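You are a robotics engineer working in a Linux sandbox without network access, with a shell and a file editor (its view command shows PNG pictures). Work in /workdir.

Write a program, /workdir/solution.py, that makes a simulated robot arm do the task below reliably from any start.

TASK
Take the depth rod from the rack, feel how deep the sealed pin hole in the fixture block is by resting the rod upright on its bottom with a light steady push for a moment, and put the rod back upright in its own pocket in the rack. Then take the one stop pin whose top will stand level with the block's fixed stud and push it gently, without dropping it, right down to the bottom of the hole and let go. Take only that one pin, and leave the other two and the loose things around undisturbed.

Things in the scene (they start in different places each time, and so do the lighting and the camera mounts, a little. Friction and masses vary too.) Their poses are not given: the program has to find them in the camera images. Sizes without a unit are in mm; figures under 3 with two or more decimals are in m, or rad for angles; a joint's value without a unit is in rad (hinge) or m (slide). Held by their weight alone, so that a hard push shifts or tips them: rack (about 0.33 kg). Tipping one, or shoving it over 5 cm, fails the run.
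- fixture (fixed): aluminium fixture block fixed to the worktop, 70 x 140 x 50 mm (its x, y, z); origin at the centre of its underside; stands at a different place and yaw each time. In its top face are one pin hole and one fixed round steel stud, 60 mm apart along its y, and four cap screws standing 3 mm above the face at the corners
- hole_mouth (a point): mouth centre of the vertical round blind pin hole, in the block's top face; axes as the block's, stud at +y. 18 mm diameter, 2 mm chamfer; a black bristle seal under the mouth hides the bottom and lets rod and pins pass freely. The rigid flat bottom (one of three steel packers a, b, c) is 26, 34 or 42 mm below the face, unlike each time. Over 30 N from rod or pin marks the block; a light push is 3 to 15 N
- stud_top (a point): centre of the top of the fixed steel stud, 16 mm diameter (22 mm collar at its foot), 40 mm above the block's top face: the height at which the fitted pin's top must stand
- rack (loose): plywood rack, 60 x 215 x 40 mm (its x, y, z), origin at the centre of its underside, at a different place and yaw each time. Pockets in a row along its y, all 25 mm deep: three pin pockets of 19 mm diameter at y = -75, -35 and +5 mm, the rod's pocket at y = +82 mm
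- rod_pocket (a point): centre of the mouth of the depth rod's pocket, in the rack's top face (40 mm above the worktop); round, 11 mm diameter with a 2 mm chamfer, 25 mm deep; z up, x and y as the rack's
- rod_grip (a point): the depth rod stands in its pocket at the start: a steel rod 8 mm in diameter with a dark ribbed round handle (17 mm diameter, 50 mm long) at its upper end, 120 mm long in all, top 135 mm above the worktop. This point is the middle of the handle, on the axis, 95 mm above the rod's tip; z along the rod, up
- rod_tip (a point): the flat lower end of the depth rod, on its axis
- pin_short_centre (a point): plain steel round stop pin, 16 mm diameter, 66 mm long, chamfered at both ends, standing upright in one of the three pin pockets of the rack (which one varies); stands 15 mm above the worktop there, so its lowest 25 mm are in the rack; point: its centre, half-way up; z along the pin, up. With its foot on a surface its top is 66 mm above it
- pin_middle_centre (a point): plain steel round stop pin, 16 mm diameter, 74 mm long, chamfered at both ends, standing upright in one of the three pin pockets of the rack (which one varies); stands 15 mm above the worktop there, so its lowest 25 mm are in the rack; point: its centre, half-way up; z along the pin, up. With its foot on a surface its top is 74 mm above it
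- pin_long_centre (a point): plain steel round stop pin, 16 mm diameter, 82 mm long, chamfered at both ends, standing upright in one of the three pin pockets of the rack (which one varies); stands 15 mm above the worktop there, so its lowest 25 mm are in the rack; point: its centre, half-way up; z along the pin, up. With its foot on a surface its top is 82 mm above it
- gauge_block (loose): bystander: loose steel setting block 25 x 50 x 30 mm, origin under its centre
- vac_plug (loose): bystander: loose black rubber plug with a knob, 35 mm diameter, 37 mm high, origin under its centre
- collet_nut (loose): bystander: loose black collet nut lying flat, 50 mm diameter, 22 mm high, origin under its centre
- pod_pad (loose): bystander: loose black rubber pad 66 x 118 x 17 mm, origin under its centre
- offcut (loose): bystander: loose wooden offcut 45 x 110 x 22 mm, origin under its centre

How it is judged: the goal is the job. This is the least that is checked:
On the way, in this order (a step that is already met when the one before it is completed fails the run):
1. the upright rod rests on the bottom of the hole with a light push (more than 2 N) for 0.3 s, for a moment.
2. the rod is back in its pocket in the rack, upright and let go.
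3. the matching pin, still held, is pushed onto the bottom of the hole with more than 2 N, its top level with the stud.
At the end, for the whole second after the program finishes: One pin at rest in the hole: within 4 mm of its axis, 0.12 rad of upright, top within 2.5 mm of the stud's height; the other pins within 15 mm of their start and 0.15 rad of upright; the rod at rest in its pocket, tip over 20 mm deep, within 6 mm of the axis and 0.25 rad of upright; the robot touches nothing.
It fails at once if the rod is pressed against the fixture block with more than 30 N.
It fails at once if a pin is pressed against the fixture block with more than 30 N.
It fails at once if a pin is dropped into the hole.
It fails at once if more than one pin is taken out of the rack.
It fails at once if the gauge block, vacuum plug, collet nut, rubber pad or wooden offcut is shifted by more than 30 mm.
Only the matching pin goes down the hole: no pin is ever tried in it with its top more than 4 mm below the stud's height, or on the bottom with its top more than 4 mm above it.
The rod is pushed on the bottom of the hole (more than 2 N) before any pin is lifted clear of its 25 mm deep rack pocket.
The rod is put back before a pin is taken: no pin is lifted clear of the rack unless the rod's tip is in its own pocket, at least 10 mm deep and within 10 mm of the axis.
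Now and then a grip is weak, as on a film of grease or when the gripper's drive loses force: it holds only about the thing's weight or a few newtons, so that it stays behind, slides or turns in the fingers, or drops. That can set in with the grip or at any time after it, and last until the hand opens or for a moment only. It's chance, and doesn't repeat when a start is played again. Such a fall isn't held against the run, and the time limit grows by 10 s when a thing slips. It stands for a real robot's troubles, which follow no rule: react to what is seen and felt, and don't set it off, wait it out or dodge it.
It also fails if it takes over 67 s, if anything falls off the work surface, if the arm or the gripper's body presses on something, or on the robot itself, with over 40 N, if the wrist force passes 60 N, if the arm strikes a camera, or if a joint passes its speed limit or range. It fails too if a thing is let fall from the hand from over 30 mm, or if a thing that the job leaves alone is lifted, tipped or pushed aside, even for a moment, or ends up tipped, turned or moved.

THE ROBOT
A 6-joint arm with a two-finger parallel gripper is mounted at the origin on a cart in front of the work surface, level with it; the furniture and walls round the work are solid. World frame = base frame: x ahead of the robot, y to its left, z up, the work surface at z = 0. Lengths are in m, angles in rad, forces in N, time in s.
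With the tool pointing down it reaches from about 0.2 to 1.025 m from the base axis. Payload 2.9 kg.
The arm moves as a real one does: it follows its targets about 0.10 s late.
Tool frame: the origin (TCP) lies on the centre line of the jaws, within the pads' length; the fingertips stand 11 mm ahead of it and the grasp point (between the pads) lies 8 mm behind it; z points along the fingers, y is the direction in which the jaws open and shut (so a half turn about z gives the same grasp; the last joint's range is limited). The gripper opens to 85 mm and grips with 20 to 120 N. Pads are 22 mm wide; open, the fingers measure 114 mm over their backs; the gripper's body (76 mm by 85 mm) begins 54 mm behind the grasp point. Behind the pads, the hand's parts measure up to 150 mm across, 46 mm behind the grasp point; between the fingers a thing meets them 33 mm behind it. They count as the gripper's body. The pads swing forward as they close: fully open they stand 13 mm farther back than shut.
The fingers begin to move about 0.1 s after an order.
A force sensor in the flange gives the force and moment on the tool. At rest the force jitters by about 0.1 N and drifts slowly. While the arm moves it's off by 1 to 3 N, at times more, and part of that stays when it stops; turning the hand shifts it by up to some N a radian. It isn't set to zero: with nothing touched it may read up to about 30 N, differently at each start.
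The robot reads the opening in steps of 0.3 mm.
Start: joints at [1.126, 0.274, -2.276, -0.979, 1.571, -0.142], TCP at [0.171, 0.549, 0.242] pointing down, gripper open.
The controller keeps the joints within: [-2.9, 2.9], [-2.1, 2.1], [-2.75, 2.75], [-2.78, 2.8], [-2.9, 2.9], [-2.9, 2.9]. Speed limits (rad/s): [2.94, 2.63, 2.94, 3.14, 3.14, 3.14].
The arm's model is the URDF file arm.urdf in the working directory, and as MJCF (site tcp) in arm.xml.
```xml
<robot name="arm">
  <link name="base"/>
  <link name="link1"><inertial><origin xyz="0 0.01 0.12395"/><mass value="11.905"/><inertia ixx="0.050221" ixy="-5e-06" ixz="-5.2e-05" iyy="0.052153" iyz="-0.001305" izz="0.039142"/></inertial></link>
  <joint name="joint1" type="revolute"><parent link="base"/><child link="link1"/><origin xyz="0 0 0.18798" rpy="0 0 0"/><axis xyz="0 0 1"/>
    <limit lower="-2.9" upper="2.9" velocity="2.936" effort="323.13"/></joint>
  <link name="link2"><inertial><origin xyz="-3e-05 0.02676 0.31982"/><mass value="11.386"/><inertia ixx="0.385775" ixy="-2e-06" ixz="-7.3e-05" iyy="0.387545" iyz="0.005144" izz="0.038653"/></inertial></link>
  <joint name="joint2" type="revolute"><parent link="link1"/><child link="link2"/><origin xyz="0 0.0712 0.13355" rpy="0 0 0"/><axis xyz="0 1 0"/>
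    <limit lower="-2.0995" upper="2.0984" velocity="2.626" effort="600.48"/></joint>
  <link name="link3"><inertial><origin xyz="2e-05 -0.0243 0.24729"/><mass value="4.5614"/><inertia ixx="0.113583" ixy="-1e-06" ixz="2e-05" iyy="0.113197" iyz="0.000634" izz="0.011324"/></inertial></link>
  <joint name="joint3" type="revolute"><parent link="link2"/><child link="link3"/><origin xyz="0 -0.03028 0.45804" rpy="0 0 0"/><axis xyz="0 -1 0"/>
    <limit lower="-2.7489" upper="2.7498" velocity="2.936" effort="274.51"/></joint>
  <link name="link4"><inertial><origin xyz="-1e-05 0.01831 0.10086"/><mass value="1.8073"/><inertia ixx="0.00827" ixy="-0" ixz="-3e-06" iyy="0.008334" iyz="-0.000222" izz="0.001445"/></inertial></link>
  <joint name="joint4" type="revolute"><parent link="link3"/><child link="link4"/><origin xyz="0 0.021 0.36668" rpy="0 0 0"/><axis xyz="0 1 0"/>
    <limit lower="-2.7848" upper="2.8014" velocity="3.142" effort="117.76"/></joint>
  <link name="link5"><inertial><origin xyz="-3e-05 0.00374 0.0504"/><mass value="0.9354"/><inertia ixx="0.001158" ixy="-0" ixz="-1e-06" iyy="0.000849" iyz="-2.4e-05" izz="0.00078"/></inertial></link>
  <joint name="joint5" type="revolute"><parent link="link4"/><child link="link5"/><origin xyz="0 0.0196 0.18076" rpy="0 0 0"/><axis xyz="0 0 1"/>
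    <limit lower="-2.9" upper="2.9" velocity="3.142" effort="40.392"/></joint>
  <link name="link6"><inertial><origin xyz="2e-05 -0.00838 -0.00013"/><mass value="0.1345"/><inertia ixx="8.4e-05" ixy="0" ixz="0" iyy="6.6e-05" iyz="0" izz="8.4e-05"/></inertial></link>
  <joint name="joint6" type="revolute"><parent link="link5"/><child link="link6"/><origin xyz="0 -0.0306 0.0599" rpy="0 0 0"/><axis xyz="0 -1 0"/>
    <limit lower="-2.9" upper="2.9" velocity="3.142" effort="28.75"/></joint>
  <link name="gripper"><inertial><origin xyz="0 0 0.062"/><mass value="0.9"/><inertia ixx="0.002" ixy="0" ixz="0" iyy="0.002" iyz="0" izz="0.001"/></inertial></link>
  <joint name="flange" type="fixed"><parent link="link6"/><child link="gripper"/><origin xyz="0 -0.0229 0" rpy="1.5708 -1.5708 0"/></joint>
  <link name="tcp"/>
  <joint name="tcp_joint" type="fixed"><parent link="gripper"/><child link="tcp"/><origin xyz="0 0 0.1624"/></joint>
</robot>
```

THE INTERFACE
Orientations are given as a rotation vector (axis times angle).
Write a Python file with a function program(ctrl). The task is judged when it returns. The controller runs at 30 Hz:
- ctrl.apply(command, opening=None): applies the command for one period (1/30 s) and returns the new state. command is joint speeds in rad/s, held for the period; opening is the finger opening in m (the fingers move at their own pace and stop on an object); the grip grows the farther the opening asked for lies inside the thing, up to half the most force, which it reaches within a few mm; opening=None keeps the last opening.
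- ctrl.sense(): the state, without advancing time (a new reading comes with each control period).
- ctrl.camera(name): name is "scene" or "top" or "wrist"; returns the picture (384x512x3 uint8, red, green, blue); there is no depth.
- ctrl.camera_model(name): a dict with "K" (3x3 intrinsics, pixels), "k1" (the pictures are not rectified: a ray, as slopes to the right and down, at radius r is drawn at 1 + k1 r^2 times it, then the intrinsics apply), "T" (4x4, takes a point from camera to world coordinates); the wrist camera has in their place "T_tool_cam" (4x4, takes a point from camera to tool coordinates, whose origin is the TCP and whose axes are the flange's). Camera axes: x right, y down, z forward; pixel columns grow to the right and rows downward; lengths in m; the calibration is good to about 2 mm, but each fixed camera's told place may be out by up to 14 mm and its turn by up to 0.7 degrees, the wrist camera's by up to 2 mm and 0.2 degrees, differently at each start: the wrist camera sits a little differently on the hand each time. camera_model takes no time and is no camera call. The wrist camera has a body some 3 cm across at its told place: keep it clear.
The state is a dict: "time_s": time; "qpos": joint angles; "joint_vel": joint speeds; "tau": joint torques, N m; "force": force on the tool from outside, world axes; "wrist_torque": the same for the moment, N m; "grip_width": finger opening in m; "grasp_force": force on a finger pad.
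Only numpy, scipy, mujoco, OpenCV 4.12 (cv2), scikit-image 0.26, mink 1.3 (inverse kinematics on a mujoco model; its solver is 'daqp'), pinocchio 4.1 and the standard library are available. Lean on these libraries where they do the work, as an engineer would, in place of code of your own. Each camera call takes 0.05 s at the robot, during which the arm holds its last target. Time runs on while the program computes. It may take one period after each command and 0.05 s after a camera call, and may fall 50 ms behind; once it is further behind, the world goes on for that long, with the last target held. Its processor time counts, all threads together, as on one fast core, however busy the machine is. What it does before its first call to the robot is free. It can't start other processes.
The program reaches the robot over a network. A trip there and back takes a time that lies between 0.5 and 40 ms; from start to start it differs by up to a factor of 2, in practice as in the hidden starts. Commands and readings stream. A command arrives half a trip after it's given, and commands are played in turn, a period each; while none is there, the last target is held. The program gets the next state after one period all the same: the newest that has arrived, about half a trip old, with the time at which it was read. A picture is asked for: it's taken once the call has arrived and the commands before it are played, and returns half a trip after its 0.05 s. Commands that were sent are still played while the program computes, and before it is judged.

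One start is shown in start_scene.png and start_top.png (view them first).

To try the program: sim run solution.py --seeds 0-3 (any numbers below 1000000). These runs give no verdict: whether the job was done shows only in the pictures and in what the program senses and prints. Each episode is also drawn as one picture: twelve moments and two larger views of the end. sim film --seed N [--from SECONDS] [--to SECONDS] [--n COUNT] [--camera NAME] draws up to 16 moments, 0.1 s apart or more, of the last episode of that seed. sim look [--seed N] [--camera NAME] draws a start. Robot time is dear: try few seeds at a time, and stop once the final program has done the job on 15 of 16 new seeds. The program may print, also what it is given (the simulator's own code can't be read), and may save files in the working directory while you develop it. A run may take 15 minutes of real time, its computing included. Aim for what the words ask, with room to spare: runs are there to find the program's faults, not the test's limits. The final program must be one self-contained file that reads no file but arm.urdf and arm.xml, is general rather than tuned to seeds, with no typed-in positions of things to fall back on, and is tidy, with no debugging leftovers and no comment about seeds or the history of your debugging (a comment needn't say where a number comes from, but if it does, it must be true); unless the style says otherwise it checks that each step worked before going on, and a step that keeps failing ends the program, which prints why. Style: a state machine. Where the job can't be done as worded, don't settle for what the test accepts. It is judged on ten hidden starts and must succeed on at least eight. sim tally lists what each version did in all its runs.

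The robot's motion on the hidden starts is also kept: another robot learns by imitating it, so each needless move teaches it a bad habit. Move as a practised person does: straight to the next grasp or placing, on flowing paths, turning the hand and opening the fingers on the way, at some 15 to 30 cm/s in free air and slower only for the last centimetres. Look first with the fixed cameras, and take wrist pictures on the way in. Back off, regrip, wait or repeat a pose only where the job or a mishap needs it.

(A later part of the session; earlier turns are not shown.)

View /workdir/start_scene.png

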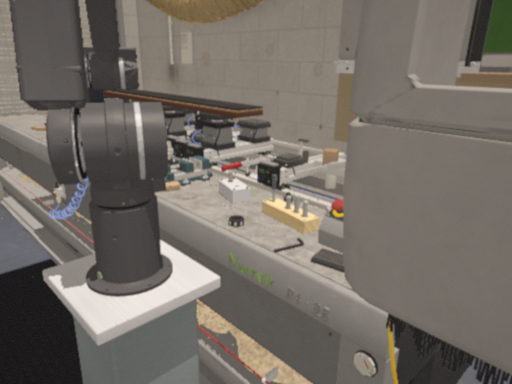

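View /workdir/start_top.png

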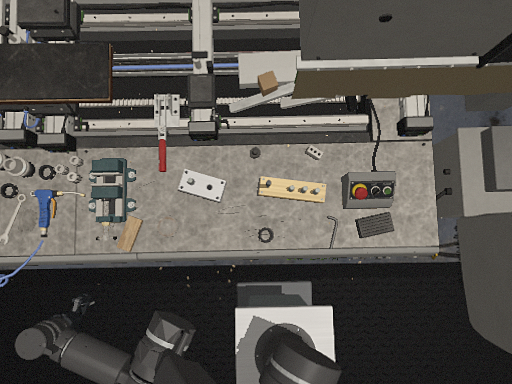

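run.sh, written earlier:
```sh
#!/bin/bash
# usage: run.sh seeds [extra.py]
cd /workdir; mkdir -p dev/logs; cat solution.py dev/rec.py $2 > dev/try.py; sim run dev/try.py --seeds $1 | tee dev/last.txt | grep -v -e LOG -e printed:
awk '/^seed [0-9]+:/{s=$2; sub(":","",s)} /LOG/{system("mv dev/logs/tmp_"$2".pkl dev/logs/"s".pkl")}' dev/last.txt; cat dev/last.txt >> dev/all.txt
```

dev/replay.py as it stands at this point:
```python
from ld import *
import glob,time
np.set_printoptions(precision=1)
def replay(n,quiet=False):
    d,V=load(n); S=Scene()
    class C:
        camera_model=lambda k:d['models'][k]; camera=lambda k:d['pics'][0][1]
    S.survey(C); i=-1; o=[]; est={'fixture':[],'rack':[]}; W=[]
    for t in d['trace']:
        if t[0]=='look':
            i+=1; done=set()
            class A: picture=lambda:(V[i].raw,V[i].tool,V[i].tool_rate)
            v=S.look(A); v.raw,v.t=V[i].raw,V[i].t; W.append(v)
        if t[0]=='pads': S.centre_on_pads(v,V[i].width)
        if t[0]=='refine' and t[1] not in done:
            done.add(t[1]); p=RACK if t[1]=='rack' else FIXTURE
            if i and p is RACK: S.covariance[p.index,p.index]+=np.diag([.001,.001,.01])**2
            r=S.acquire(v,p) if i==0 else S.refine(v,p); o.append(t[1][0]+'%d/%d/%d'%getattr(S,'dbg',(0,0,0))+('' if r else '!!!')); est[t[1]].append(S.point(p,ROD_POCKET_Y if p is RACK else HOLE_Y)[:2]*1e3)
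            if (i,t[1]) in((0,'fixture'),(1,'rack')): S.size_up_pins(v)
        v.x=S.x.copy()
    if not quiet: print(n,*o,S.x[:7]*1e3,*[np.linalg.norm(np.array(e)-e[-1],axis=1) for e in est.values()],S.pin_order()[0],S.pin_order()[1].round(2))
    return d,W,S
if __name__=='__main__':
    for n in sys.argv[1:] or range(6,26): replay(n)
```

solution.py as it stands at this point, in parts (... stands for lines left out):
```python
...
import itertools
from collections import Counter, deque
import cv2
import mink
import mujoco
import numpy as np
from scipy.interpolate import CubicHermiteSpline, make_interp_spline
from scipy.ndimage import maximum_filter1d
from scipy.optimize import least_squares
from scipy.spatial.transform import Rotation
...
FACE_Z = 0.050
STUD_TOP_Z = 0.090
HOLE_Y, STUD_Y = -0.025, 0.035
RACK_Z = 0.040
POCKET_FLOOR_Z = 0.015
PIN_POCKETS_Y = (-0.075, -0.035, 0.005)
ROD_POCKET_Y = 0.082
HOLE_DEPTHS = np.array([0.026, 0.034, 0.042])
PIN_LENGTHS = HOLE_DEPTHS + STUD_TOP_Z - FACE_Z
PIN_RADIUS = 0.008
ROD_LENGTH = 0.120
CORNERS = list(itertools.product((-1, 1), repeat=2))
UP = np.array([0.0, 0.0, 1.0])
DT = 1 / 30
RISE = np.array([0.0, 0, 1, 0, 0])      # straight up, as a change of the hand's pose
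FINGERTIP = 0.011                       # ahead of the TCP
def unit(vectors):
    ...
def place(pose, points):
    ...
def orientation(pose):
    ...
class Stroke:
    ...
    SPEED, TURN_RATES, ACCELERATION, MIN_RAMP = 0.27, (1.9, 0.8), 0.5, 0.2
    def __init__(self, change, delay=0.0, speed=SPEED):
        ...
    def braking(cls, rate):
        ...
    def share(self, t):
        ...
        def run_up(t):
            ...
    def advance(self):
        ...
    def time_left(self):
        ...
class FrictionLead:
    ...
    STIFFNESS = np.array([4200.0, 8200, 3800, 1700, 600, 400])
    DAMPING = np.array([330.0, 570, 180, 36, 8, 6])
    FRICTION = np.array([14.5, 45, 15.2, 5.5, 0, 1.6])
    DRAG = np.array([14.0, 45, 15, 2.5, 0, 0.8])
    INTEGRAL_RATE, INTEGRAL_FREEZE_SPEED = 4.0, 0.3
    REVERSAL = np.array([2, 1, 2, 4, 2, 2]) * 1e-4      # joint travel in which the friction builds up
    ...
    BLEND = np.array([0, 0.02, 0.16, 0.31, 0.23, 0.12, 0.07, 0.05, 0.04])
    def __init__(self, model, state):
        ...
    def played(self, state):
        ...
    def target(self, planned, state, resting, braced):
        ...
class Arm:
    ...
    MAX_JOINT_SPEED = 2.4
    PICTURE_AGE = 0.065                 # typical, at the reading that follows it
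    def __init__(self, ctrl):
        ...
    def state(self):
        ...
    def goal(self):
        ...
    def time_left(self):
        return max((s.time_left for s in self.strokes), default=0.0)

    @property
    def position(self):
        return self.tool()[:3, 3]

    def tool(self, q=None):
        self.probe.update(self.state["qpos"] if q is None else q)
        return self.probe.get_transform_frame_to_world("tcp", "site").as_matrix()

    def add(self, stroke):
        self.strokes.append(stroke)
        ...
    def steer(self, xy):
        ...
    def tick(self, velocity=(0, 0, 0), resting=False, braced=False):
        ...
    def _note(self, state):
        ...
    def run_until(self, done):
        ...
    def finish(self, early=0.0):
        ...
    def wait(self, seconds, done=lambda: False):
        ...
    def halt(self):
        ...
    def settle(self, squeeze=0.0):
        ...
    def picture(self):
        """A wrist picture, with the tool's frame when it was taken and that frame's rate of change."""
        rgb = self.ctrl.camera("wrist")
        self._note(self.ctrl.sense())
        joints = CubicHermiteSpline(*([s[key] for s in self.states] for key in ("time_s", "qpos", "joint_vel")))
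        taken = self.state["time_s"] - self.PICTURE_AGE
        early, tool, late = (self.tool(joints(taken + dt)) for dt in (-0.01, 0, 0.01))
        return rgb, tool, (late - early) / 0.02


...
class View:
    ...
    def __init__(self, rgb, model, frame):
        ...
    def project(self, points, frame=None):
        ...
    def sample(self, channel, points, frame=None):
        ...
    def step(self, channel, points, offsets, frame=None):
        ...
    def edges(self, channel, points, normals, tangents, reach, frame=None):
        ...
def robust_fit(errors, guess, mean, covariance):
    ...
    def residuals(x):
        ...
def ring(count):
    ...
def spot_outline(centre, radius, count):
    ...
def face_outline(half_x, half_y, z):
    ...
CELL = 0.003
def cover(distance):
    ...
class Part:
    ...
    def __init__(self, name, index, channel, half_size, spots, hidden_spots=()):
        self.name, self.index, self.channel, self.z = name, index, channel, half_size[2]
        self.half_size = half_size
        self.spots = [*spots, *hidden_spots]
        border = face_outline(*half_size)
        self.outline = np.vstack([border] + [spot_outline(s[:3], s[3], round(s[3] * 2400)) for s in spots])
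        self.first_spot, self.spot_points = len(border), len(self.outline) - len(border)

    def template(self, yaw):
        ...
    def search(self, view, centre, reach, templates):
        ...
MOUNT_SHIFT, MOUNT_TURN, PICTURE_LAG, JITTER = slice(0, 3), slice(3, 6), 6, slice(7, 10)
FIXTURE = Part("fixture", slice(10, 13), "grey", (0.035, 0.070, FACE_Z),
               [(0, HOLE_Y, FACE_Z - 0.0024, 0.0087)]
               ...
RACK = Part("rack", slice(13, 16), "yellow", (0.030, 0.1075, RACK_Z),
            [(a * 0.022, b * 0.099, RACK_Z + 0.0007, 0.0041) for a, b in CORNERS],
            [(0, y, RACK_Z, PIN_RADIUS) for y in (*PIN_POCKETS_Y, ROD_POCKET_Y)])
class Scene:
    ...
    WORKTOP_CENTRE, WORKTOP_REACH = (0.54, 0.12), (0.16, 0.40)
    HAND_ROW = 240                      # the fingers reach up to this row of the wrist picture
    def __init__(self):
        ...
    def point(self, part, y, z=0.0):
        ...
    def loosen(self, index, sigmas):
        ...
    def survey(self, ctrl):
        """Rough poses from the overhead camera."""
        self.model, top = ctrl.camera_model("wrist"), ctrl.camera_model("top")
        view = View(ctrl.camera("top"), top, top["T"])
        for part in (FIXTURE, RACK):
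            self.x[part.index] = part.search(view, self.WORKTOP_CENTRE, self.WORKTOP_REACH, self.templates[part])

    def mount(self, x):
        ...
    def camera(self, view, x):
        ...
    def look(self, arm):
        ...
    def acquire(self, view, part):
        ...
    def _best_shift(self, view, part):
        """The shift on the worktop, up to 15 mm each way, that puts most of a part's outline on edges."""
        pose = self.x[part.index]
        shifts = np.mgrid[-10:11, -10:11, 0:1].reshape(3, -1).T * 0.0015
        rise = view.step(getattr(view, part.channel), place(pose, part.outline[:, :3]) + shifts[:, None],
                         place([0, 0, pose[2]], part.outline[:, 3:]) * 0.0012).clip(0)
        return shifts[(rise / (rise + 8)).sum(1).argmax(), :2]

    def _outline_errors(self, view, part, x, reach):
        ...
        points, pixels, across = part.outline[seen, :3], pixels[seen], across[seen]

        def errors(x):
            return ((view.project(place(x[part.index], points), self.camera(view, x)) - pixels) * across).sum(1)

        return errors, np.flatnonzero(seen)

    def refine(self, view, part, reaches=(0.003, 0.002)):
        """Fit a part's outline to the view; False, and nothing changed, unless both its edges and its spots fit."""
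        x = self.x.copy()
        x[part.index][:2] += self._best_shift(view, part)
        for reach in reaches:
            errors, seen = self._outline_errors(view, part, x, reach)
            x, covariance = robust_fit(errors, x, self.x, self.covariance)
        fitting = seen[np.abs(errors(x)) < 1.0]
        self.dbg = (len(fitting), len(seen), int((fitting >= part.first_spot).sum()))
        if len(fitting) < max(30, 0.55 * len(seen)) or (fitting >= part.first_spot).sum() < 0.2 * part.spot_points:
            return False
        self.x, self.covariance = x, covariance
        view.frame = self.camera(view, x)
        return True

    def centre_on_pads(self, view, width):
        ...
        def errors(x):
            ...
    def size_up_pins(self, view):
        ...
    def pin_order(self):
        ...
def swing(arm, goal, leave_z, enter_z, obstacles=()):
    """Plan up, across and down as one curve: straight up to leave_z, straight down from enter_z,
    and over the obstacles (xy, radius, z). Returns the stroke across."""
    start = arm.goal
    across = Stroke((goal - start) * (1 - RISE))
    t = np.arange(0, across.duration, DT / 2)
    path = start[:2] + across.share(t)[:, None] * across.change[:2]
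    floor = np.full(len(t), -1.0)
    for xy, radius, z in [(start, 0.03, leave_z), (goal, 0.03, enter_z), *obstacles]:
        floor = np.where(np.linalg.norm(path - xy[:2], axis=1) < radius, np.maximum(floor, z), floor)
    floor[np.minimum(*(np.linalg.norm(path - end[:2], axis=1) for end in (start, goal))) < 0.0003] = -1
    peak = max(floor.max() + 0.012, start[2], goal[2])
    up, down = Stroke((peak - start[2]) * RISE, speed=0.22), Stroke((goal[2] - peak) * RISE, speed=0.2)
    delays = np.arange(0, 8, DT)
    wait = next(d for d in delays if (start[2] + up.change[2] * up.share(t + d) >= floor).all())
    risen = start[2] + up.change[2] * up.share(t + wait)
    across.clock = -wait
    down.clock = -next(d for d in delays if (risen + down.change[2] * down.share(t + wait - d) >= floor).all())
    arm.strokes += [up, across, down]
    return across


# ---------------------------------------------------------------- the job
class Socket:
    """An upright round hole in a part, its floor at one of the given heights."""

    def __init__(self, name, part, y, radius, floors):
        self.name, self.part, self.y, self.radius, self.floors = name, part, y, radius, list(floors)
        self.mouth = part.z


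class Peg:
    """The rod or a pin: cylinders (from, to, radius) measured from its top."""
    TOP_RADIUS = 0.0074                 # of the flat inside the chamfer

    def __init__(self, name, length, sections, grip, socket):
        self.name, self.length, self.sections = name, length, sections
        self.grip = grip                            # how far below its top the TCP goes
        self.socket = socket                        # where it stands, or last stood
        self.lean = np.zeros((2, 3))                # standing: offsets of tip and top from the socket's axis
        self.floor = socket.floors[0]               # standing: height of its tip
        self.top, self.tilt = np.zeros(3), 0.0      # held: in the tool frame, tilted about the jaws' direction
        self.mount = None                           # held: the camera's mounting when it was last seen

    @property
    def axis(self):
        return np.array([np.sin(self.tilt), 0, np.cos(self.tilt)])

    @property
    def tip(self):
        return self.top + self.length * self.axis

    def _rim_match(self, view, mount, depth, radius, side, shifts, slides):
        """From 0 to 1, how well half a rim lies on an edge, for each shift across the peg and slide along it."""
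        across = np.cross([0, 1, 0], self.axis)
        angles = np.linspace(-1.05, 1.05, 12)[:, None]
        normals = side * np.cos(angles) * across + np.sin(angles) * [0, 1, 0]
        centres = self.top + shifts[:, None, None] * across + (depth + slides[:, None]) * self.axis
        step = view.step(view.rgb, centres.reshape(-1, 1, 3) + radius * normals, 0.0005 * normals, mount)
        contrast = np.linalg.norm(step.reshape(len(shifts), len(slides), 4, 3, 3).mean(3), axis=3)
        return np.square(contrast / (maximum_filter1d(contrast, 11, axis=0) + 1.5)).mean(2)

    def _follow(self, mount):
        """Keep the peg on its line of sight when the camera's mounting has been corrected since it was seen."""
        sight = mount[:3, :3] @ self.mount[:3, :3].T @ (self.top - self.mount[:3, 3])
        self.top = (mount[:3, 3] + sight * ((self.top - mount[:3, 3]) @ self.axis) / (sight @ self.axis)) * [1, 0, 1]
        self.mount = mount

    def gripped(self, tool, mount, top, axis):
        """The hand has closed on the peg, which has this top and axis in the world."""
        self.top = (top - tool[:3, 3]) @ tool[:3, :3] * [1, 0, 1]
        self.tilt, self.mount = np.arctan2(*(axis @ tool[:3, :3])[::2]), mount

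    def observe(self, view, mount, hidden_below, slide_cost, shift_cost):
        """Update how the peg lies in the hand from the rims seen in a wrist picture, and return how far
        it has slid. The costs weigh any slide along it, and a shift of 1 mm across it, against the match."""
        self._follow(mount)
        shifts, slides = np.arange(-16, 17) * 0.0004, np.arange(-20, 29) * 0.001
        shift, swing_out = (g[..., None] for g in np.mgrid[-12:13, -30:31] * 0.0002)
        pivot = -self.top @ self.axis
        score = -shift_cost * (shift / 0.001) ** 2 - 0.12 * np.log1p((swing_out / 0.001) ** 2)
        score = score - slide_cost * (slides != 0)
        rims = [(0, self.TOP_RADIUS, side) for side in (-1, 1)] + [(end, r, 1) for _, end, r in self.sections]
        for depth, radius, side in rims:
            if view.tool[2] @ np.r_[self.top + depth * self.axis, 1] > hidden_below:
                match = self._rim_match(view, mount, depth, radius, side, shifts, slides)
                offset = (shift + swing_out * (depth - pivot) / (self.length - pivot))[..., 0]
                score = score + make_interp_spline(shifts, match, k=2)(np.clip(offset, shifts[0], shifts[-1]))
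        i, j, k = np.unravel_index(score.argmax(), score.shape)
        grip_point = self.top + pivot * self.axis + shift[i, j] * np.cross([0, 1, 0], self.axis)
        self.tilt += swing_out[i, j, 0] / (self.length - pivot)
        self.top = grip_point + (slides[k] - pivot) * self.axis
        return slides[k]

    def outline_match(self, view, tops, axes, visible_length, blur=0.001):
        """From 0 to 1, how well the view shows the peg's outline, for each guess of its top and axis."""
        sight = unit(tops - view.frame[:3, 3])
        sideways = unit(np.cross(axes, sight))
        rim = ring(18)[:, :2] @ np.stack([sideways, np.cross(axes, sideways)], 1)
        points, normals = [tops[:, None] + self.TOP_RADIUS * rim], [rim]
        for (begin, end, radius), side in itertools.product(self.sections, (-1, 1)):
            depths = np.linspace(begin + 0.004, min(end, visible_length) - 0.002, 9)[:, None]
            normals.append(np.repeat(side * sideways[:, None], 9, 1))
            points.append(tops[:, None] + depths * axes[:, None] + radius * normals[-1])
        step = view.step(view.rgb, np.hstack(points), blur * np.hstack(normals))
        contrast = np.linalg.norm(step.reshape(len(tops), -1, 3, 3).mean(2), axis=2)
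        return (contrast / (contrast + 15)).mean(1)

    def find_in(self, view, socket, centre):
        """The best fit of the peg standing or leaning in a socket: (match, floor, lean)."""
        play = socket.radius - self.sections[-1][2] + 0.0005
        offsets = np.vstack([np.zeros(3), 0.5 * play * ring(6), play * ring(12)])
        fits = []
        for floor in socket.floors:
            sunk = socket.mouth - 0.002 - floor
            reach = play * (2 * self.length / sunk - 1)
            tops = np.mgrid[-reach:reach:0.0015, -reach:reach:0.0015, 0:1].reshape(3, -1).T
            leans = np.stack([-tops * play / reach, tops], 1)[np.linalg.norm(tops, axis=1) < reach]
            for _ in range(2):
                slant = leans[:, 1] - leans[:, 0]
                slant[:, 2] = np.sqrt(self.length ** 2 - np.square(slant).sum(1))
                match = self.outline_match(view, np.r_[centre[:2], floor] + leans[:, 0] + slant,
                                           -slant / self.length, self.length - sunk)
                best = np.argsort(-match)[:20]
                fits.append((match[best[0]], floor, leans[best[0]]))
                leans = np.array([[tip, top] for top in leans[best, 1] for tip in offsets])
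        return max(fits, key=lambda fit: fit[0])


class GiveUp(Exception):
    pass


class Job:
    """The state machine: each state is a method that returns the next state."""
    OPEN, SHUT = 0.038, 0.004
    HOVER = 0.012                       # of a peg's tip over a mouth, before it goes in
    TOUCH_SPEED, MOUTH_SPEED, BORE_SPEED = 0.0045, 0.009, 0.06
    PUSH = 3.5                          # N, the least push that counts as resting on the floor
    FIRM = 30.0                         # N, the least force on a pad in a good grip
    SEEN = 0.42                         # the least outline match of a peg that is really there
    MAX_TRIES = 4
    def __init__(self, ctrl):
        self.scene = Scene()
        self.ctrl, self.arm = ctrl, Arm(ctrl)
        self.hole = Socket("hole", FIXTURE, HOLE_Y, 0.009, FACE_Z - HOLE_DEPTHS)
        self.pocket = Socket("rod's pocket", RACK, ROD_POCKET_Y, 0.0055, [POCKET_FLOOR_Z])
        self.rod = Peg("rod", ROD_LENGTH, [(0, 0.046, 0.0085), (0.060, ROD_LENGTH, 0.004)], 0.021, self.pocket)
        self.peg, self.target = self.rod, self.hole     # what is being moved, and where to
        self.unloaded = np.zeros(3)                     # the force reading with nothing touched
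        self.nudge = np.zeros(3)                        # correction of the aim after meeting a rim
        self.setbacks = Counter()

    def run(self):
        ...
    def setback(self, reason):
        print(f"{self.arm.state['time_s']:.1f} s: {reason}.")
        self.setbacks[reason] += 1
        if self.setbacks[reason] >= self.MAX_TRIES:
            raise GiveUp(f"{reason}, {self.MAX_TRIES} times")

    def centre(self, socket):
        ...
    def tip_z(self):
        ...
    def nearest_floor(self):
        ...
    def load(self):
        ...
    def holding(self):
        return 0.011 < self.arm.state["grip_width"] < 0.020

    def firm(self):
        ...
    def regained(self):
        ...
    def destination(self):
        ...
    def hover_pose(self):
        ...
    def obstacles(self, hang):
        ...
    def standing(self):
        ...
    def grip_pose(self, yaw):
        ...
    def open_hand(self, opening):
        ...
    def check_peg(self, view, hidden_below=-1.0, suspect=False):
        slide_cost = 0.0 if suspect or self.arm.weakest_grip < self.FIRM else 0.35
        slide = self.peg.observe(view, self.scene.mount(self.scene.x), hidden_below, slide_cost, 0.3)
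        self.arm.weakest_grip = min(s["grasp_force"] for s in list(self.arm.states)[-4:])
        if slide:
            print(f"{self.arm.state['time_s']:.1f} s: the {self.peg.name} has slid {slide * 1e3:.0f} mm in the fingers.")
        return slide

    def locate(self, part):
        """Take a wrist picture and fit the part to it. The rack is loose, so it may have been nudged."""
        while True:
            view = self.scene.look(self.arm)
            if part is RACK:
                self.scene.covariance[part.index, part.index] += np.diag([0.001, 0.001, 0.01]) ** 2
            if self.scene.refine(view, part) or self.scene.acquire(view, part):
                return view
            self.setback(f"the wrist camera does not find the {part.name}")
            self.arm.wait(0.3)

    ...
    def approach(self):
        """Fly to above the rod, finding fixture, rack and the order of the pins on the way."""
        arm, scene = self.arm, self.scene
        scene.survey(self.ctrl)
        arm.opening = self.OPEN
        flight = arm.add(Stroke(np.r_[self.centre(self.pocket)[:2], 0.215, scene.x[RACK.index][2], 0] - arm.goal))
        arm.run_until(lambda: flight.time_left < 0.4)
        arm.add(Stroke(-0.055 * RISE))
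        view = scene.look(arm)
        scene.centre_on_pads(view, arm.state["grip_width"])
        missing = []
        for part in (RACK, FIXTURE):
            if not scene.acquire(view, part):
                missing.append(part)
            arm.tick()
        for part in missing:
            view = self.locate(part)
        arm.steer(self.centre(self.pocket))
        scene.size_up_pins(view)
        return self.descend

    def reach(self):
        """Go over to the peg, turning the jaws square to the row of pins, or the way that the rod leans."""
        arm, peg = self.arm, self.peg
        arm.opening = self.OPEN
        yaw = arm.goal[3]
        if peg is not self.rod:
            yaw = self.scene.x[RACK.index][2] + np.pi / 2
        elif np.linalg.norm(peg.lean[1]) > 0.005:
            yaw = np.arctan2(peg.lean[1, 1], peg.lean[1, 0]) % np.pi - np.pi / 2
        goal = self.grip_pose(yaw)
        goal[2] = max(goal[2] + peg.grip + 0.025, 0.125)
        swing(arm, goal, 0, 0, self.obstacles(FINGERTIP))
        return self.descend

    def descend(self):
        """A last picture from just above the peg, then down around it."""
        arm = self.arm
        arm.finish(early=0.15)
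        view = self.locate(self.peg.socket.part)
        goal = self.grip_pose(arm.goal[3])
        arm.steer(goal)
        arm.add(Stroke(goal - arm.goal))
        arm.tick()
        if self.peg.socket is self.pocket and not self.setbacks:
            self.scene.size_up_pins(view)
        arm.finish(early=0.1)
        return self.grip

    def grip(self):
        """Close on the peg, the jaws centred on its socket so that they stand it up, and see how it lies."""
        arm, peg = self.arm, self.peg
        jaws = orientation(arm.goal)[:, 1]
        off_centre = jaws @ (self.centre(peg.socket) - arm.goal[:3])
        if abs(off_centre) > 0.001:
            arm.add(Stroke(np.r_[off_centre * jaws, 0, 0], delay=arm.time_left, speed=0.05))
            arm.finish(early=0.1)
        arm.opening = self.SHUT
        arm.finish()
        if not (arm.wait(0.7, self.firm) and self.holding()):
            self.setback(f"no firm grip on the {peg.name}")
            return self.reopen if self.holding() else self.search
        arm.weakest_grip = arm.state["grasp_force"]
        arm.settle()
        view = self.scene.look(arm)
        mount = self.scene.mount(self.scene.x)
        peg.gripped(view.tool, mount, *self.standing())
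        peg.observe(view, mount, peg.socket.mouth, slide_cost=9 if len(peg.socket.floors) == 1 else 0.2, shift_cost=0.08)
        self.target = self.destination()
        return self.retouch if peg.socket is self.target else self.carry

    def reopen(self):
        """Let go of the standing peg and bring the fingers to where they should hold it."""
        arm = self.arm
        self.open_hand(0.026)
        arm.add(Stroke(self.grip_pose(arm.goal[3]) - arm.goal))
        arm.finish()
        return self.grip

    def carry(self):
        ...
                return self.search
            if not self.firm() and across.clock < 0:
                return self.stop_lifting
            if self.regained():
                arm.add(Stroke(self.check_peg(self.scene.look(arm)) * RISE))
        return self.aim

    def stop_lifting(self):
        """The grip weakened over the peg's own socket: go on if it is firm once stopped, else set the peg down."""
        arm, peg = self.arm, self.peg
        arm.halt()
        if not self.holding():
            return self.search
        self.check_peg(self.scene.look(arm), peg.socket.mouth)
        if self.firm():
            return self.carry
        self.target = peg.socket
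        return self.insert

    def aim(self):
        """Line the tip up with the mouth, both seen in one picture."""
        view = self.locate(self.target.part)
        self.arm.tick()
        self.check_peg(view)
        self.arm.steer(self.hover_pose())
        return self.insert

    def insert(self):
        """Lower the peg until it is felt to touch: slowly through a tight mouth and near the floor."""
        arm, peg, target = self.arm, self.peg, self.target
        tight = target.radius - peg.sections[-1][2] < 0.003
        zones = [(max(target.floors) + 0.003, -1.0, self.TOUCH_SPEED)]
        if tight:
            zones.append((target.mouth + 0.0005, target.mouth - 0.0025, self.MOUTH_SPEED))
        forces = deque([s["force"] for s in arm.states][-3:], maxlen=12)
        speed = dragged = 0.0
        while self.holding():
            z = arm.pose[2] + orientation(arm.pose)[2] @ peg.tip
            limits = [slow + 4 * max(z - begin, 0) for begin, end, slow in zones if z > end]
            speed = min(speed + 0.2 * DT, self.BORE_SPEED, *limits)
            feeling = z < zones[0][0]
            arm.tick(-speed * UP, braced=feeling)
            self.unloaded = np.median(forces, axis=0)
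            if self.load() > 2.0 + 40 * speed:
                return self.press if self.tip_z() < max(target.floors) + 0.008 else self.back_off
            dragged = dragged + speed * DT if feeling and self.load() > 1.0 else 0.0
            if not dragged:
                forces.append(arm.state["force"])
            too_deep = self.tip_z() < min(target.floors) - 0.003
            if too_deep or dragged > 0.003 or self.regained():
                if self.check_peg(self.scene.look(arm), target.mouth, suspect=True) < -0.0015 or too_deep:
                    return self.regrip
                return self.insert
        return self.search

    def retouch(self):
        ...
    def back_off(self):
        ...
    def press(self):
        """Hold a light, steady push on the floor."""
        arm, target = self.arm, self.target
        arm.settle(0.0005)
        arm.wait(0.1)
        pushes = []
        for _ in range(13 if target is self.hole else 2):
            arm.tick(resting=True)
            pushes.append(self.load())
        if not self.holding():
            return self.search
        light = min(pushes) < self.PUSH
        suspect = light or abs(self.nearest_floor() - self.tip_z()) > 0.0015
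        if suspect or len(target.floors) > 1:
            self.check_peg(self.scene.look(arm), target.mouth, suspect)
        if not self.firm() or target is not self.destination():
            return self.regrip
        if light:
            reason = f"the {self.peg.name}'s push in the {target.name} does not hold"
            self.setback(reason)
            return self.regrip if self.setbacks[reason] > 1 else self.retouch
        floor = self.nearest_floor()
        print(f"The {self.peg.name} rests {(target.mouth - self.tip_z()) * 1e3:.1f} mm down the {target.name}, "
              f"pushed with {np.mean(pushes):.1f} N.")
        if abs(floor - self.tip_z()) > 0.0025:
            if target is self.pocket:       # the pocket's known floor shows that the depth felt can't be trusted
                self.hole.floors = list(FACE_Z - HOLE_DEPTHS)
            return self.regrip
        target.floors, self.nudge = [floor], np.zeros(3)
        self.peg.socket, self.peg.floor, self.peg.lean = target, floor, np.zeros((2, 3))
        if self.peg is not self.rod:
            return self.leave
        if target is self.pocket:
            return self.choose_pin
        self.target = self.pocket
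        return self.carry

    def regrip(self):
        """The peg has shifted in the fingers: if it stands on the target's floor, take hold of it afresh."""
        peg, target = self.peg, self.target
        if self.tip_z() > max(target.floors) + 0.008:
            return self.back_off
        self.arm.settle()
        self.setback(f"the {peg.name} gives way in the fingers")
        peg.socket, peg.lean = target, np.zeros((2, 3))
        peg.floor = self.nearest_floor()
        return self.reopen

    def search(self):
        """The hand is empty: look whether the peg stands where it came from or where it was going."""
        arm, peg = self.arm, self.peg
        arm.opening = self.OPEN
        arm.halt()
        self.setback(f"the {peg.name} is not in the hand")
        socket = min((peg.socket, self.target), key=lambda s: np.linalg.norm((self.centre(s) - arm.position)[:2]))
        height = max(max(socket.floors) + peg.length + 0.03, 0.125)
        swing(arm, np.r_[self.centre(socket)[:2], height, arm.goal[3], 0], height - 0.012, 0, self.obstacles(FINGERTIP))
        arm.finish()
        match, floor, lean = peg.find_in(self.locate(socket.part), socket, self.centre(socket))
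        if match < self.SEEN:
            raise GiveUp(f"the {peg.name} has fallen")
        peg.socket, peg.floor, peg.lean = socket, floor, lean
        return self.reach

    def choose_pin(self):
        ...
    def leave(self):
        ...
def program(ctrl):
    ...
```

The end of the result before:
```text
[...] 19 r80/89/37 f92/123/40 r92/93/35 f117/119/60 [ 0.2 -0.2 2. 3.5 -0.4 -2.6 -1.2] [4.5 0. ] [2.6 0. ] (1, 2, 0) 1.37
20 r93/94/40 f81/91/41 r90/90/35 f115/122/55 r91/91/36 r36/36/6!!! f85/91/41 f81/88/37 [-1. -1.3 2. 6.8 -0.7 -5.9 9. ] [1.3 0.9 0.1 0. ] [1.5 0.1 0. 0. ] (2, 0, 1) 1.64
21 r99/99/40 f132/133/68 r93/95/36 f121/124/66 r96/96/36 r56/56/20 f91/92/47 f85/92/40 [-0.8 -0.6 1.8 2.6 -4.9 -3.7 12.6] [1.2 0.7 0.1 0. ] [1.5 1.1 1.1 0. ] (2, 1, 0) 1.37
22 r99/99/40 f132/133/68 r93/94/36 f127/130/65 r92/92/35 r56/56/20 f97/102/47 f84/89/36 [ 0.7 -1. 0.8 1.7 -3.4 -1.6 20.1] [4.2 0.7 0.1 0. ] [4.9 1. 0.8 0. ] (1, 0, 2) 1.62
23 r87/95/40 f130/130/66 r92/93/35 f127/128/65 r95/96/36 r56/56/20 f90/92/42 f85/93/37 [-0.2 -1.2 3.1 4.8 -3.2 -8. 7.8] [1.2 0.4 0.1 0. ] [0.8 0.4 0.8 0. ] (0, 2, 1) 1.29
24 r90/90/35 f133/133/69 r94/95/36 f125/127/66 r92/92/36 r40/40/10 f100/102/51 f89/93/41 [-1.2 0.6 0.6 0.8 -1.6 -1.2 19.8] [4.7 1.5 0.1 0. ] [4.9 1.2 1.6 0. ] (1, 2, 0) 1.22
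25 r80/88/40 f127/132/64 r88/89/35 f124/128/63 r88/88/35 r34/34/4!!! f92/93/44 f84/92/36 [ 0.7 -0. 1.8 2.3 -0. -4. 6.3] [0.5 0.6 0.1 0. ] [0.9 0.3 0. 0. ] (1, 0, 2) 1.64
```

```bash
cd /workdir; python - <<'E'
exec(open('dev/ed.py').read())
rep("        self.dbg = (len(fitting), len(seen), int((fitting >= part.first_spot).sum()))\n","        spots = (fitting >= part.first_spot).sum()\n")
rep("if len(fitting) < max(30, 0.55 * len(seen)) or (fitting >= part.first_spot).sum() < 0.2 * part.spot_points:","if len(fitting) < max(22, 0.7 * len(seen)) or spots < 20 * need_spots:")
rep("        self.first_spot, self.spot_points = len(border), len(self.outline) - len(border)","        self.first_spot = len(border)")
rep("def refine(self, view, part, reaches=(0.003, 0.002)):","def refine(self, view, part, reaches=(0.003, 0.002), need_spots=True):")
rep("unless both its edges and its spots fit.","if too little of it fits.")
rep("        return shifts[(rise / (rise + 8)).sum(1).argmax(), :2]","        return shifts[np.argmax((rise / (rise + 8)).sum(1) - 400 * np.linalg.norm(shifts, axis=1)), :2]")
rep("if self.scene.refine(view, part) or","if self.scene.refine(view, part, need_spots=part is FIXTURE) or")
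between("        arm.run_until(lambda: flight","    def reach",'''        arm.finish(early=0.45)
        arm.add(Stroke(-0.055 * RISE, speed=0.12))
        arm.run_until(lambda: flight.time_left < 0.28)
        view = scene.look(arm)
        scene.centre_on_pads(view, arm.state["grip_width"])
        surveyed = scene.point(RACK, 0)
        if not scene.acquire(view, RACK):
            arm.finish()
            view = self.locate(RACK)
        arm.steer(self.centre(self.pocket))
        arm.tick()
        scene.x[FIXTURE.index][:2] += (scene.point(RACK, 0) - surveyed)[:2]     # the overhead camera's error
        scene.acquire(view, FIXTURE)
        arm.tick()
        scene.size_up_pins(view)
        return self.descend

''')
rep("self.templates[part])\n","self.templates[part])\n            self.loosen(part.index, (0.02, 0.02, 0.1))\n")
rep("arm.finish(early=0.15)","arm.finish(early=0.22)")
rep("        if self.peg.socket is self.pocket and not self.setbacks:\n            self.scene.size_up_pins(view)","        if self.peg.socket is self.pocket and not self.setbacks:\n            self.scene.size_up_pins(view)\n            arm.tick()\n            self.scene.refine(view, FIXTURE)")
rep("FIRM = 30.0","FIRM = 48.0")
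rep('''        return 0.011 < self.arm.state["grip_width"] < 0.020''','''        return 0.011 < self.arm.state["grip_width"] < 0.020 and max(self.arm.recent("grasp_force", 3)) > 0.1''')
rep('''min(s["grasp_force"] for s in list(self.arm.states)[-4:])''','''min(self.arm.recent("grasp_force", 2))''')
rep('''deque([s["force"] for s in arm.states][-3:], maxlen=12)''','''deque(arm.recent("force", 3), maxlen=12)''')
rep('''([s[key] for s in self.states] for key''','''(self.recent(key, 8) for key''')
rep("    def tool(self",'''    def recent(self, key, count):
        return [state[key] for state in self.states][-count:]

    def tool(self''')
rep("        score = score - slide_cost * (slides != 0)\n","        score = score - slide_cost * (slides != 0) - 0.5 * (slides < 0) * (hidden_below < 0)\n")
between("    def stop_lifting","    def aim",'''    def stop_lifting(self):
        """The grip weakened over the peg's own socket: go on if it is well held again, else set it down."""
        arm, peg = self.arm, self.peg
        arm.halt()
        if not self.holding():
            return self.search
        self.check_peg(self.scene.look(arm), peg.socket.mouth)
        if self.firm() and peg.top[2] < 0.007 - peg.grip:
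            return self.carry
        self.target = peg.socket
        return self.regrip if self.tip_z() < peg.floor + 0.005 else self.insert

''')
rep("        self.check_peg(view)\n        self.arm.steer(self.hover_pose())\n","""        slide = self.check_peg(view)
        if slide > self.HOVER / 2:
            self.arm.add(Stroke(slide * RISE))
        sideways = self.arm.steer(self.hover_pose())
        self.arm.finish(early=0.3 if np.linalg.norm(sideways.change) > 0.005 or slide else 1.0)
""")
rep("(max(target.floors) + 0.003, -1.0","(max(target.floors) + (0.006 if self.slipped else 0.003), -1.0")
rep("        if slide:\n","        if slide:\n            self.slipped = True\n")
rep("        self.target = self.destination()\n","        self.target, self.slipped = self.destination(), False\n")
rep("        self.setbacks = Counter()","        self.slipped = False                            # the peg has slid since it was gripped\n        self.setbacks = Counter()")
between("        light = min(pushes)","        floor = self.nearest_floor()",'''        light = target is self.hole and min(pushes) < self.PUSH
        suspect = light or abs(self.nearest_floor() - self.tip_z()) > 0.0015
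        if suspect or len(target.floors) > 1:
            self.check_peg(self.scene.look(arm), target.mouth, suspect)
        if target is not self.destination() or light and (self.slipped or not self.firm()):
            return self.regrip
        if light:
            tries = self.setback(f"the {self.peg.name}'s push on the bottom is too light")
            return self.regrip if tries > 1 else self.retouch
''')
rep("        self.target = self.pocket\n        return self.carry","        self.target = self.pocket\n        return self.carry if self.firm() else self.regrip")
rep('''{self.MAX_TRIES} times")\n''','''{self.MAX_TRIES} times")\n        return self.setbacks[reason]\n''')
rep("MAX_TRIES = 4","MAX_TRIES = 6")
rep("(contrast + 15)","(contrast + 10)")
save()
E
sed -i 's/else S.refine(v,p);/else S.refine(v,p,need_spots=p is FIXTURE);/' dev/replay.py
cat > dev/a9.py <<'E'
from replay import *
np.set_printoptions(precision=2)
for n in (6,8,11,12,13,15,16,17,18,20,23,25):
    d,W,S=replay(n,True); hole=Socket('h',FIXTURE,HOLE_Y,.009,[.016]); pk=Socket('p',RACK,ROD_POCKET_Y,.0055,[.015])
    rod=Peg('rod',.12,[(0,.046,.0085),(.06,.12,.004)],.021,pk); L=[t for t in d['trace'] if t[0]=='peg'][-1]; L=round(np.linalg.norm(L[4]-L[3]))/1e3; hole.floors=[.09-L]; pin=Peg('pin',L,[(0,L-.0015,.0077)],.017,hole)
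    def f(p,v,s):
        S.x=v.x; t=time.time(); r=p.find_in(v,s,S.point(s.part,s.y)); return round(float(r[0]),2),round(time.time()-t,2),(r[2][1,:2]*1e3).round().tolist()
    fake=Socket('h',FIXTURE,-.11,.009,hole.floors)
    print(n,'pos',f(rod,W[1],pk),f(pin,W[-1],hole),'neg',f(rod,W[0],hole)[:2],f(pin,W[0],hole)[0],f(rod,W[3],pk)[0],f(pin,W[1],fake)[0])
E
python dev/a9.py
```

```text
6 pos (0.79, 0.01, [1.0, 1.0]) (0.81, 0.0, [1.0, -1.0]) neg (0.73, 0.02) 0.51 0.53 0.35
8 pos (0.81, 0.01, [1.0, 1.0]) (0.82, 0.0, [1.0, 1.0]) neg (0.67, 0.02) 0.36 0.36 0.47
11 pos (0.82, 0.01, [1.0, 1.0]) (0.77, 0.0, [1.0, -1.0]) neg (0.85, 0.04) 0.32 0.8 0.48
12 pos (0.83, 0.01, [1.0, 1.0]) (0.87, 0.0, [0.0, 0.0]) neg (0.62, 0.02) 0.31 0.64 0.48
13 pos (0.67, 0.01, [10.0, -1.0]) (0.62, 0.0, [0.0, 0.0]) neg (0.73, 0.01) 0.6 0.47 0.36
15 pos (0.81, 0.01, [1.0, -1.0]) (0.85, 0.0, [-1.0, 4.0]) neg (0.46, 0.02) 0.22 0.32 0.54
16 pos (0.74, 0.01, [1.0, 1.0]) (0.81, 0.0, [-1.0, 0.0]) neg (0.63, 0.02) 0.53 0.35 0.52
17 pos (0.76, 0.01, [1.0, 1.0]) (0.8, 0.0, [-1.0, -1.0]) neg (0.88, 0.04) 0.74 0.4 0.42
18 pos (0.73, 0.01, [13.0, 2.0]) (0.55, 0.0, [-1.0, -1.0]) neg (0.56, 0.01) 0.47 0.45 0.45
20 pos (0.82, 0.01, [1.0, 1.0]) (0.76, 0.0, [0.0, 0.0]) neg (0.58, 0.01) 0.44 0.41 0.43
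23 pos (0.79, 0.01, [-1.0, 1.0]) (0.75, 0.0, [-1.0, 1.0]) neg (0.71, 0.02) 0.59 0.47 0.38
25 pos (0.77, 0.01, [1.0, 1.0]) (0.78, 0.0, [-1.0, -1.0]) neg (0.89, 0.02) 0.68 0.47 0.46
```

```bash
cd /workdir; python - <<'E'
exec(open('dev/ed.py').read())
between("    def outline_match","    def find_in",'''    def outline_match(self, view, tops, axes, visible_length):
        """Up to 1, how well the view shows the peg, for each guess of its top and axis: edges along
        its outline, and within it one even grey along each section."""
        sideways = unit(np.cross(axes, tops - view.frame[:3, 3]))
        rim = ring(18)[:, :2] @ np.stack([sideways, np.cross(axes, sideways)], 1)
        points, normals = [tops[:, None] + self.TOP_RADIUS * rim], [rim]
        tangents, flaws = [np.cross(axes[:, None], rim)], []
        for begin, end, radius in self.sections:
            depths = np.linspace(begin + 0.004, min(end, visible_length) - 0.002, 9)[:, None]
            spine = tops[:, None] + depths * axes[:, None]
            for side in (-1, 1):
                normals.append(np.repeat(side * sideways[:, None], 9, 1))
                tangents.append(np.repeat(2 * axes[:, None], 9, 1))
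                points.append(spine + radius * normals[-1])
            facing = np.cross(axes, sideways)
            front = np.hstack([spine + radius * (0.87 * facing + side * sideways)[:, None] for side in (-0.5, 0.5)])
            grey, yellow = view.sample(view.grey, front) + 10, view.sample(view.yellow, front)
            uneven = np.log(grey.clip(1)).reshape(-1, 2, 9).std(2).mean(1)
            flaws.append(uneven + 2 * (yellow / grey - 0.08).clip(0).mean(1))
        across, along = (np.linalg.norm(view.step(view.rgb, np.hstack(points), 0.001 * np.hstack(directions))
                                        .reshape(len(tops), -1, 3, 3).mean(2), axis=2)
                         for directions in (normals, tangents))
        return ((across - along) / (across + along + 4)).mean(1) - np.mean(flaws, 0)

''')
save()
E
cat >> dev/a9.py <<'E'
    def dark(v):
        S.x=v.x; c=S.point(FIXTURE,HOLE_Y,.048); g=v.sample(v.grey,c+np.array([.005,.015])[:,None,None]*ring(16)); return round(float(np.median(g[0])/np.percentile(g[1],35)),2)
    print('      dark: pin',dark(W[-1]),'empty',dark(W[0]),dark(W[3]))
E
python dev/a9.py
```

```text
6 pos (0.62, 0.02, [1.0, 1.0]) (0.59, 0.01, [-1.0, 1.0]) neg (0.39, 0.05) -0.16 -0.31 0.26
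      dark: pin 0.53 empty 0.19 0.19
8 pos (0.56, 0.02, [1.0, -1.0]) (0.65, 0.01, [1.0, 1.0]) neg (0.28, 0.05) -0.38 -0.33 -0.04
      dark: pin 0.5 empty 0.19 0.4
11 pos (0.51, 0.02, [-2.0, -1.0]) (0.56, 0.01, [1.0, -1.0]) neg (0.8, 0.08) 0.06 0.48 0.34
      dark: pin 0.65 empty 1.02 0.18
12 pos (0.59, 0.02, [-1.0, 1.0]) (0.61, 0.01, [0.0, 0.0]) neg (0.18, 0.03) -0.55 -0.08 0.26
      dark: pin 0.48 empty 0.14 0.17
13 pos (0.59, 0.02, [-1.0, 1.0]) (0.51, 0.01, [0.0, 2.0]) neg (0.3, 0.03) 0.07 -0.45 0.19
      dark: pin 0.83 empty 0.3 0.33
15 pos (0.57, 0.02, [-1.0, -1.0]) (0.6, 0.01, [-1.0, 4.0]) neg (0.31, 0.05) 0.04 -0.41 0.4
      dark: pin 0.65 empty 0.97 0.44
16 pos (0.44, 0.02, [1.0, 1.0]) (0.65, 0.01, [-1.0, 3.0]) neg (0.3, 0.03) -0.12 -0.39 0.28
      dark: pin 0.78 empty 0.19 0.45
17 pos (0.59, 0.02, [1.0, 1.0]) (0.6, 0.01, [-1.0, 1.0]) neg (0.76, 0.09) 0.21 -0.48 0.2
      dark: pin 0.62 empty 0.21 0.2
18 pos (0.57, 0.02, [-1.0, 1.0]) (0.53, 0.01, [-1.0, -1.0]) neg (0.21, 0.03) -0.25 -0.56 0.16
      dark: pin 0.78 empty 0.21 0.53
20 pos (0.54, 0.02, [1.0, 1.0]) (0.54, 0.01, [0.0, 0.0]) neg (0.5, 0.04) -0.13 -0.46 0.22
      dark: pin 0.55 empty 0.28 0.32
23 pos (0.55, 0.02, [-1.0, 1.0]) (0.45, 0.01, [-1.0, -2.0]) neg (0.3, 0.05) -0.23 -0.55 -0.08
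      dark: pin 0.88 empty 0.16 0.14
25 pos (0.5, 0.02, [-1.0, 1.0]) (0.51, 0.01, [-1.0, -1.0]) neg (0.8, 0.05) 0.1 -0.47 0.24
      dark: pin 0.49 empty 0.19 0.18
```

```bash
cd /workdir; python - <<'E'
exec(open('dev/ed.py').read())
rep("SEEN = 0.42","SEEN = 0.33")
rep("        arm.opening = self.OPEN\n        arm.halt()\n","        arm.halt()\n")
rep("""        swing(arm, np.r_[self.centre(socket)[:2], height, arm.goal[3], 0], height - 0.012, 0, self.obstacles(FINGERTIP))
        arm.finish()
""","""        beside = self.centre(socket) - 0.02 * orientation(arm.goal)[:, 0]
        swing(arm, np.r_[beside[:2], height, arm.goal[3], 0], height - 0.012, 0, self.obstacles(FINGERTIP))
        arm.opening = self.WIDE
        arm.finish()
        arm.wait(0.6, lambda: arm.state["grip_width"] > self.WIDE - 0.01)
""")
rep("OPEN, SHUT = 0.038, 0.004","WIDE, OPEN, AJAR, SHUT = 0.07, 0.038, 0.026, 0.004"); rep("open_hand(0.026)","open_hand(self.AJAR)")
save()
E
cat > dev/inj_tail.py <<'E'
_J=[]; _wrap(Job,'__init__',lambda s,r,*a:_J.append(s)); _ap=_Rec.apply; _S=dict(n=0,on=False,done=False)
for _n in 'reach descend grip reopen carry stop_lifting aim insert retouch back_off press regrip search'.split():
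    _wrap(Job,_n,lambda s,r,*a:_S['n'] and print('      ->',r.__name__,round(s.arm.state['time_s'],1),'tip',round(s.tip_z()*1e3,1)))
def _apply(s,cmd,opening=None):
    j=_J[0]; name,cond,seq=MODE
    if not _S['on'] and not _S['done'] and j.peg.name==name and j.firm() and j.peg.mount is not None and cond(j): _S['on']=True; print('      inject',j.arm.state['time_s'])
    if _S['on']:
        o=seq(_S['n'],j); _S['n']+=1
        if o is None or opening>.02: _S['on']=False; _S['done']=True
        else: opening=o
    return _ap(s,cmd,opening)
_Rec.apply=_apply
near=lambda j,s,r:np.linalg.norm((j.arm.position-j.centre(s))[:2])<r
E
t(){ echo "MODE=$2" | cat dev/inj_tail.py - > dev/inj.py; dev/run.sh $1 dev/inj.py | grep -v -e drawn -e '^1 run' | tr -s ' ' | tr '\n' ';' | sed 's/; ->//g'; echo; echo; }; declare -f t > dev/t.sh
t 30 "('rod',lambda j:j.arm.pose[2]>.117,lambda n,j:.0175 if j.arm.position[2]<.15 else None)"
t 31 "('pin',lambda j:near(j,j.hole,.004) and j.tip_z()<.04,lambda n,j:.019 if n<8 else None)"
t 32 "('rod',lambda j:near(j,j.hole,.006) and j.tip_z()<.058,lambda n,j:.06)"
t 33 "('pin',lambda j:near(j,j.hole,.1),lambda n,j:.0163 if n<2 else None)"
```

```text
seed 30: ran (29.21 s); peaks (forces smoothed over 0.04 s; joint_speed as a share of its limit): {'wrist_N': 11.49, 'joint_speed': 0.65}; inject 4.175 stop_lifting 4.3 tip 18.1 search 4.5 tip 42.5; 4.8 s: the rod is not in the hand.; find_in 0.53 0.015 [-0.5 -0.9 -2.4 0.6] reach 5.4 tip 67.3 descend 5.4 tip 67.3 grip 6.2 tip 26.1 carry 6.7 tip 15.0 aim 8.1 tip 68.0 insert 8.2 tip 64.4 press 13.8 tip 7.9; The rod rests 42.1 mm down the hole, pushed with 9.5 N. carry 14.4 tip 7.9 aim 15.9 tip 61.7 insert 16.1 tip 54.6 press 18.7 tip 15.0; The rod rests 25.1 mm down the rod's pocket, pushed with 8.1 N. choose_pin 18.9 tip 14.9; order (1, 0, 2) 1.89; Taking the 82 mm pin. descend 19.1 tip 31.8 grip 21.2 tip 7.6 carry 21.6 tip 15.0 aim 23.4 tip 74.8 insert 23.5 tip 66.5 press 26.2 tip 8.0; The pin rests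 42.0 mm down the hole, pushed with 12.2 N. leave 26.8 tip 8.0; find_in 0.61 0.008 [-0. -1.8 -1.1 0.4]; The pin is fitted.;

seed 31: ran (26.29 s, 0.05 s of it while the program computed); peaks (forces smoothed over 0.04 s; joint_speed as a share of its limit): {'wrist_N': 45.63, 'joint_speed': 0.2}; 5.9 s: the rod has slid 28 mm in the fingers.; 13.1 s: the rod has slid 14 mm in the fingers.; 13.1 s: the rod gives way in the fingers.; 14.8 s: the rod has slid 22 mm in the fingers.; 14.8 s: the rod gives way in the fingers.; 18.1 s: the rod has slid -16 mm in the fingers.; The rod rests 14.1 mm down the hole, pushed with 10.8 N.; 18.2 s: the rod is blocked on its way into the hole.; 19.6 s: the rod is blocked on its way into the hole.; 21.0 s: the rod is blocked on its way into the hole.; 22.4 s: the rod is blocked on its way into the hole.; 23.8 s: the rod is blocked on its way into the hole.; 24.7 s: the rod is blocked on its way into the hole.; Stopped in state 'back_off': the rod is blocked on its way into the hole, 6 times.;

seed 32: ran (34.92 s, 0.48 s of it while the program computed); peaks (forces smoothed over 0.04 s; joint_speed as a share of its limit): {'wrist_N': 13.79, 'joint_speed': 0.76}; inject 5.9333 search 6.1 tip 46.9; 6.4 s: the rod is not in the hand.; find_in 0.72 0.008 [ 1.4 -2.4 19. 4. ] reach 7.2 tip 76.2 descend 7.2 tip 76.2 grip 9.1 tip 17.9; 10.4 s: no firm grip on the rod. search 10.4 tip 7.3; 10.7 s: the rod is not in the hand.; find_in 0.69 0.024000000000000004 [ -2.7 4.8 -18. 34.5] reach 11.7 tip 75.4 descend 11.7 tip 75.4 grip 13.8 tip 31.6 retouch 15.1 tip 21.3 insert 15.6 tip 25.2 press 16.8 tip 21.3; 17.5 s: the rod has slid -1 mm in the fingers.; The rod rests 27.8 mm down the hole, pushed with 12.0 N. carry 17.5 tip 22.2 aim 18.9 tip 63.1 insert 19.0 tip 54.1 back_off 20.0 tip 38.1; 20.1 s: the rod is blocked on its way into the rod's pocket. aim 20.5 tip 51.1 insert 20.6 tip 50.3 press 24.3 tip 13.2; The rod rests 26.9 mm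 down the rod's pocket, pushed with 9.8 N. choose_pin 24.6 tip 13.1; order (0, 2, 1) 1.2; Taking the 66 mm pin. descend 24.8 tip 44.1 grip 26.8 tip 10.4 carry 27.2 tip 15.0 aim 29.3 tip 73.4 insert 29.4 tip 63.6 press 31.9 tip 24.0; The pin rests 26.0 mm down the hole, pushed with 12.1 N. leave 32.5 tip 24.0; find_in 0.59 0.024000000000000004 [-0. -1.8 -0.6 -0.6]; The pin is fitted.;

seed 33: ran (24.57 s, 0.05 s of it while the program computed); peaks (forces smoothed over 0.04 s; joint_speed as a share of its limit): {'wrist_N': 11.63, 'joint_speed': 0.69}; The rod rests 25.9 mm down the hole, pushed with 10.6 N.; The rod rests 25.1 mm down the rod's pocket, pushed with 10.3 N.; order (2, 0, 1) 1.03; Taking the 66 mm pin.; inject 17.45; 17.8 s: the pin has slid 10 mm in the fingers. aim 18.1 tip 62.4 insert 18.3 tip 60.0 press 21.5 tip 23.5; The pin rests 26.6 mm down the hole, pushed with 12.0 N. leave 22.1 tip 23.4; find_in 0.58 0.024000000000000004 [-0. -1.8 -0.6 0.9]; The pin is fitted.;
```

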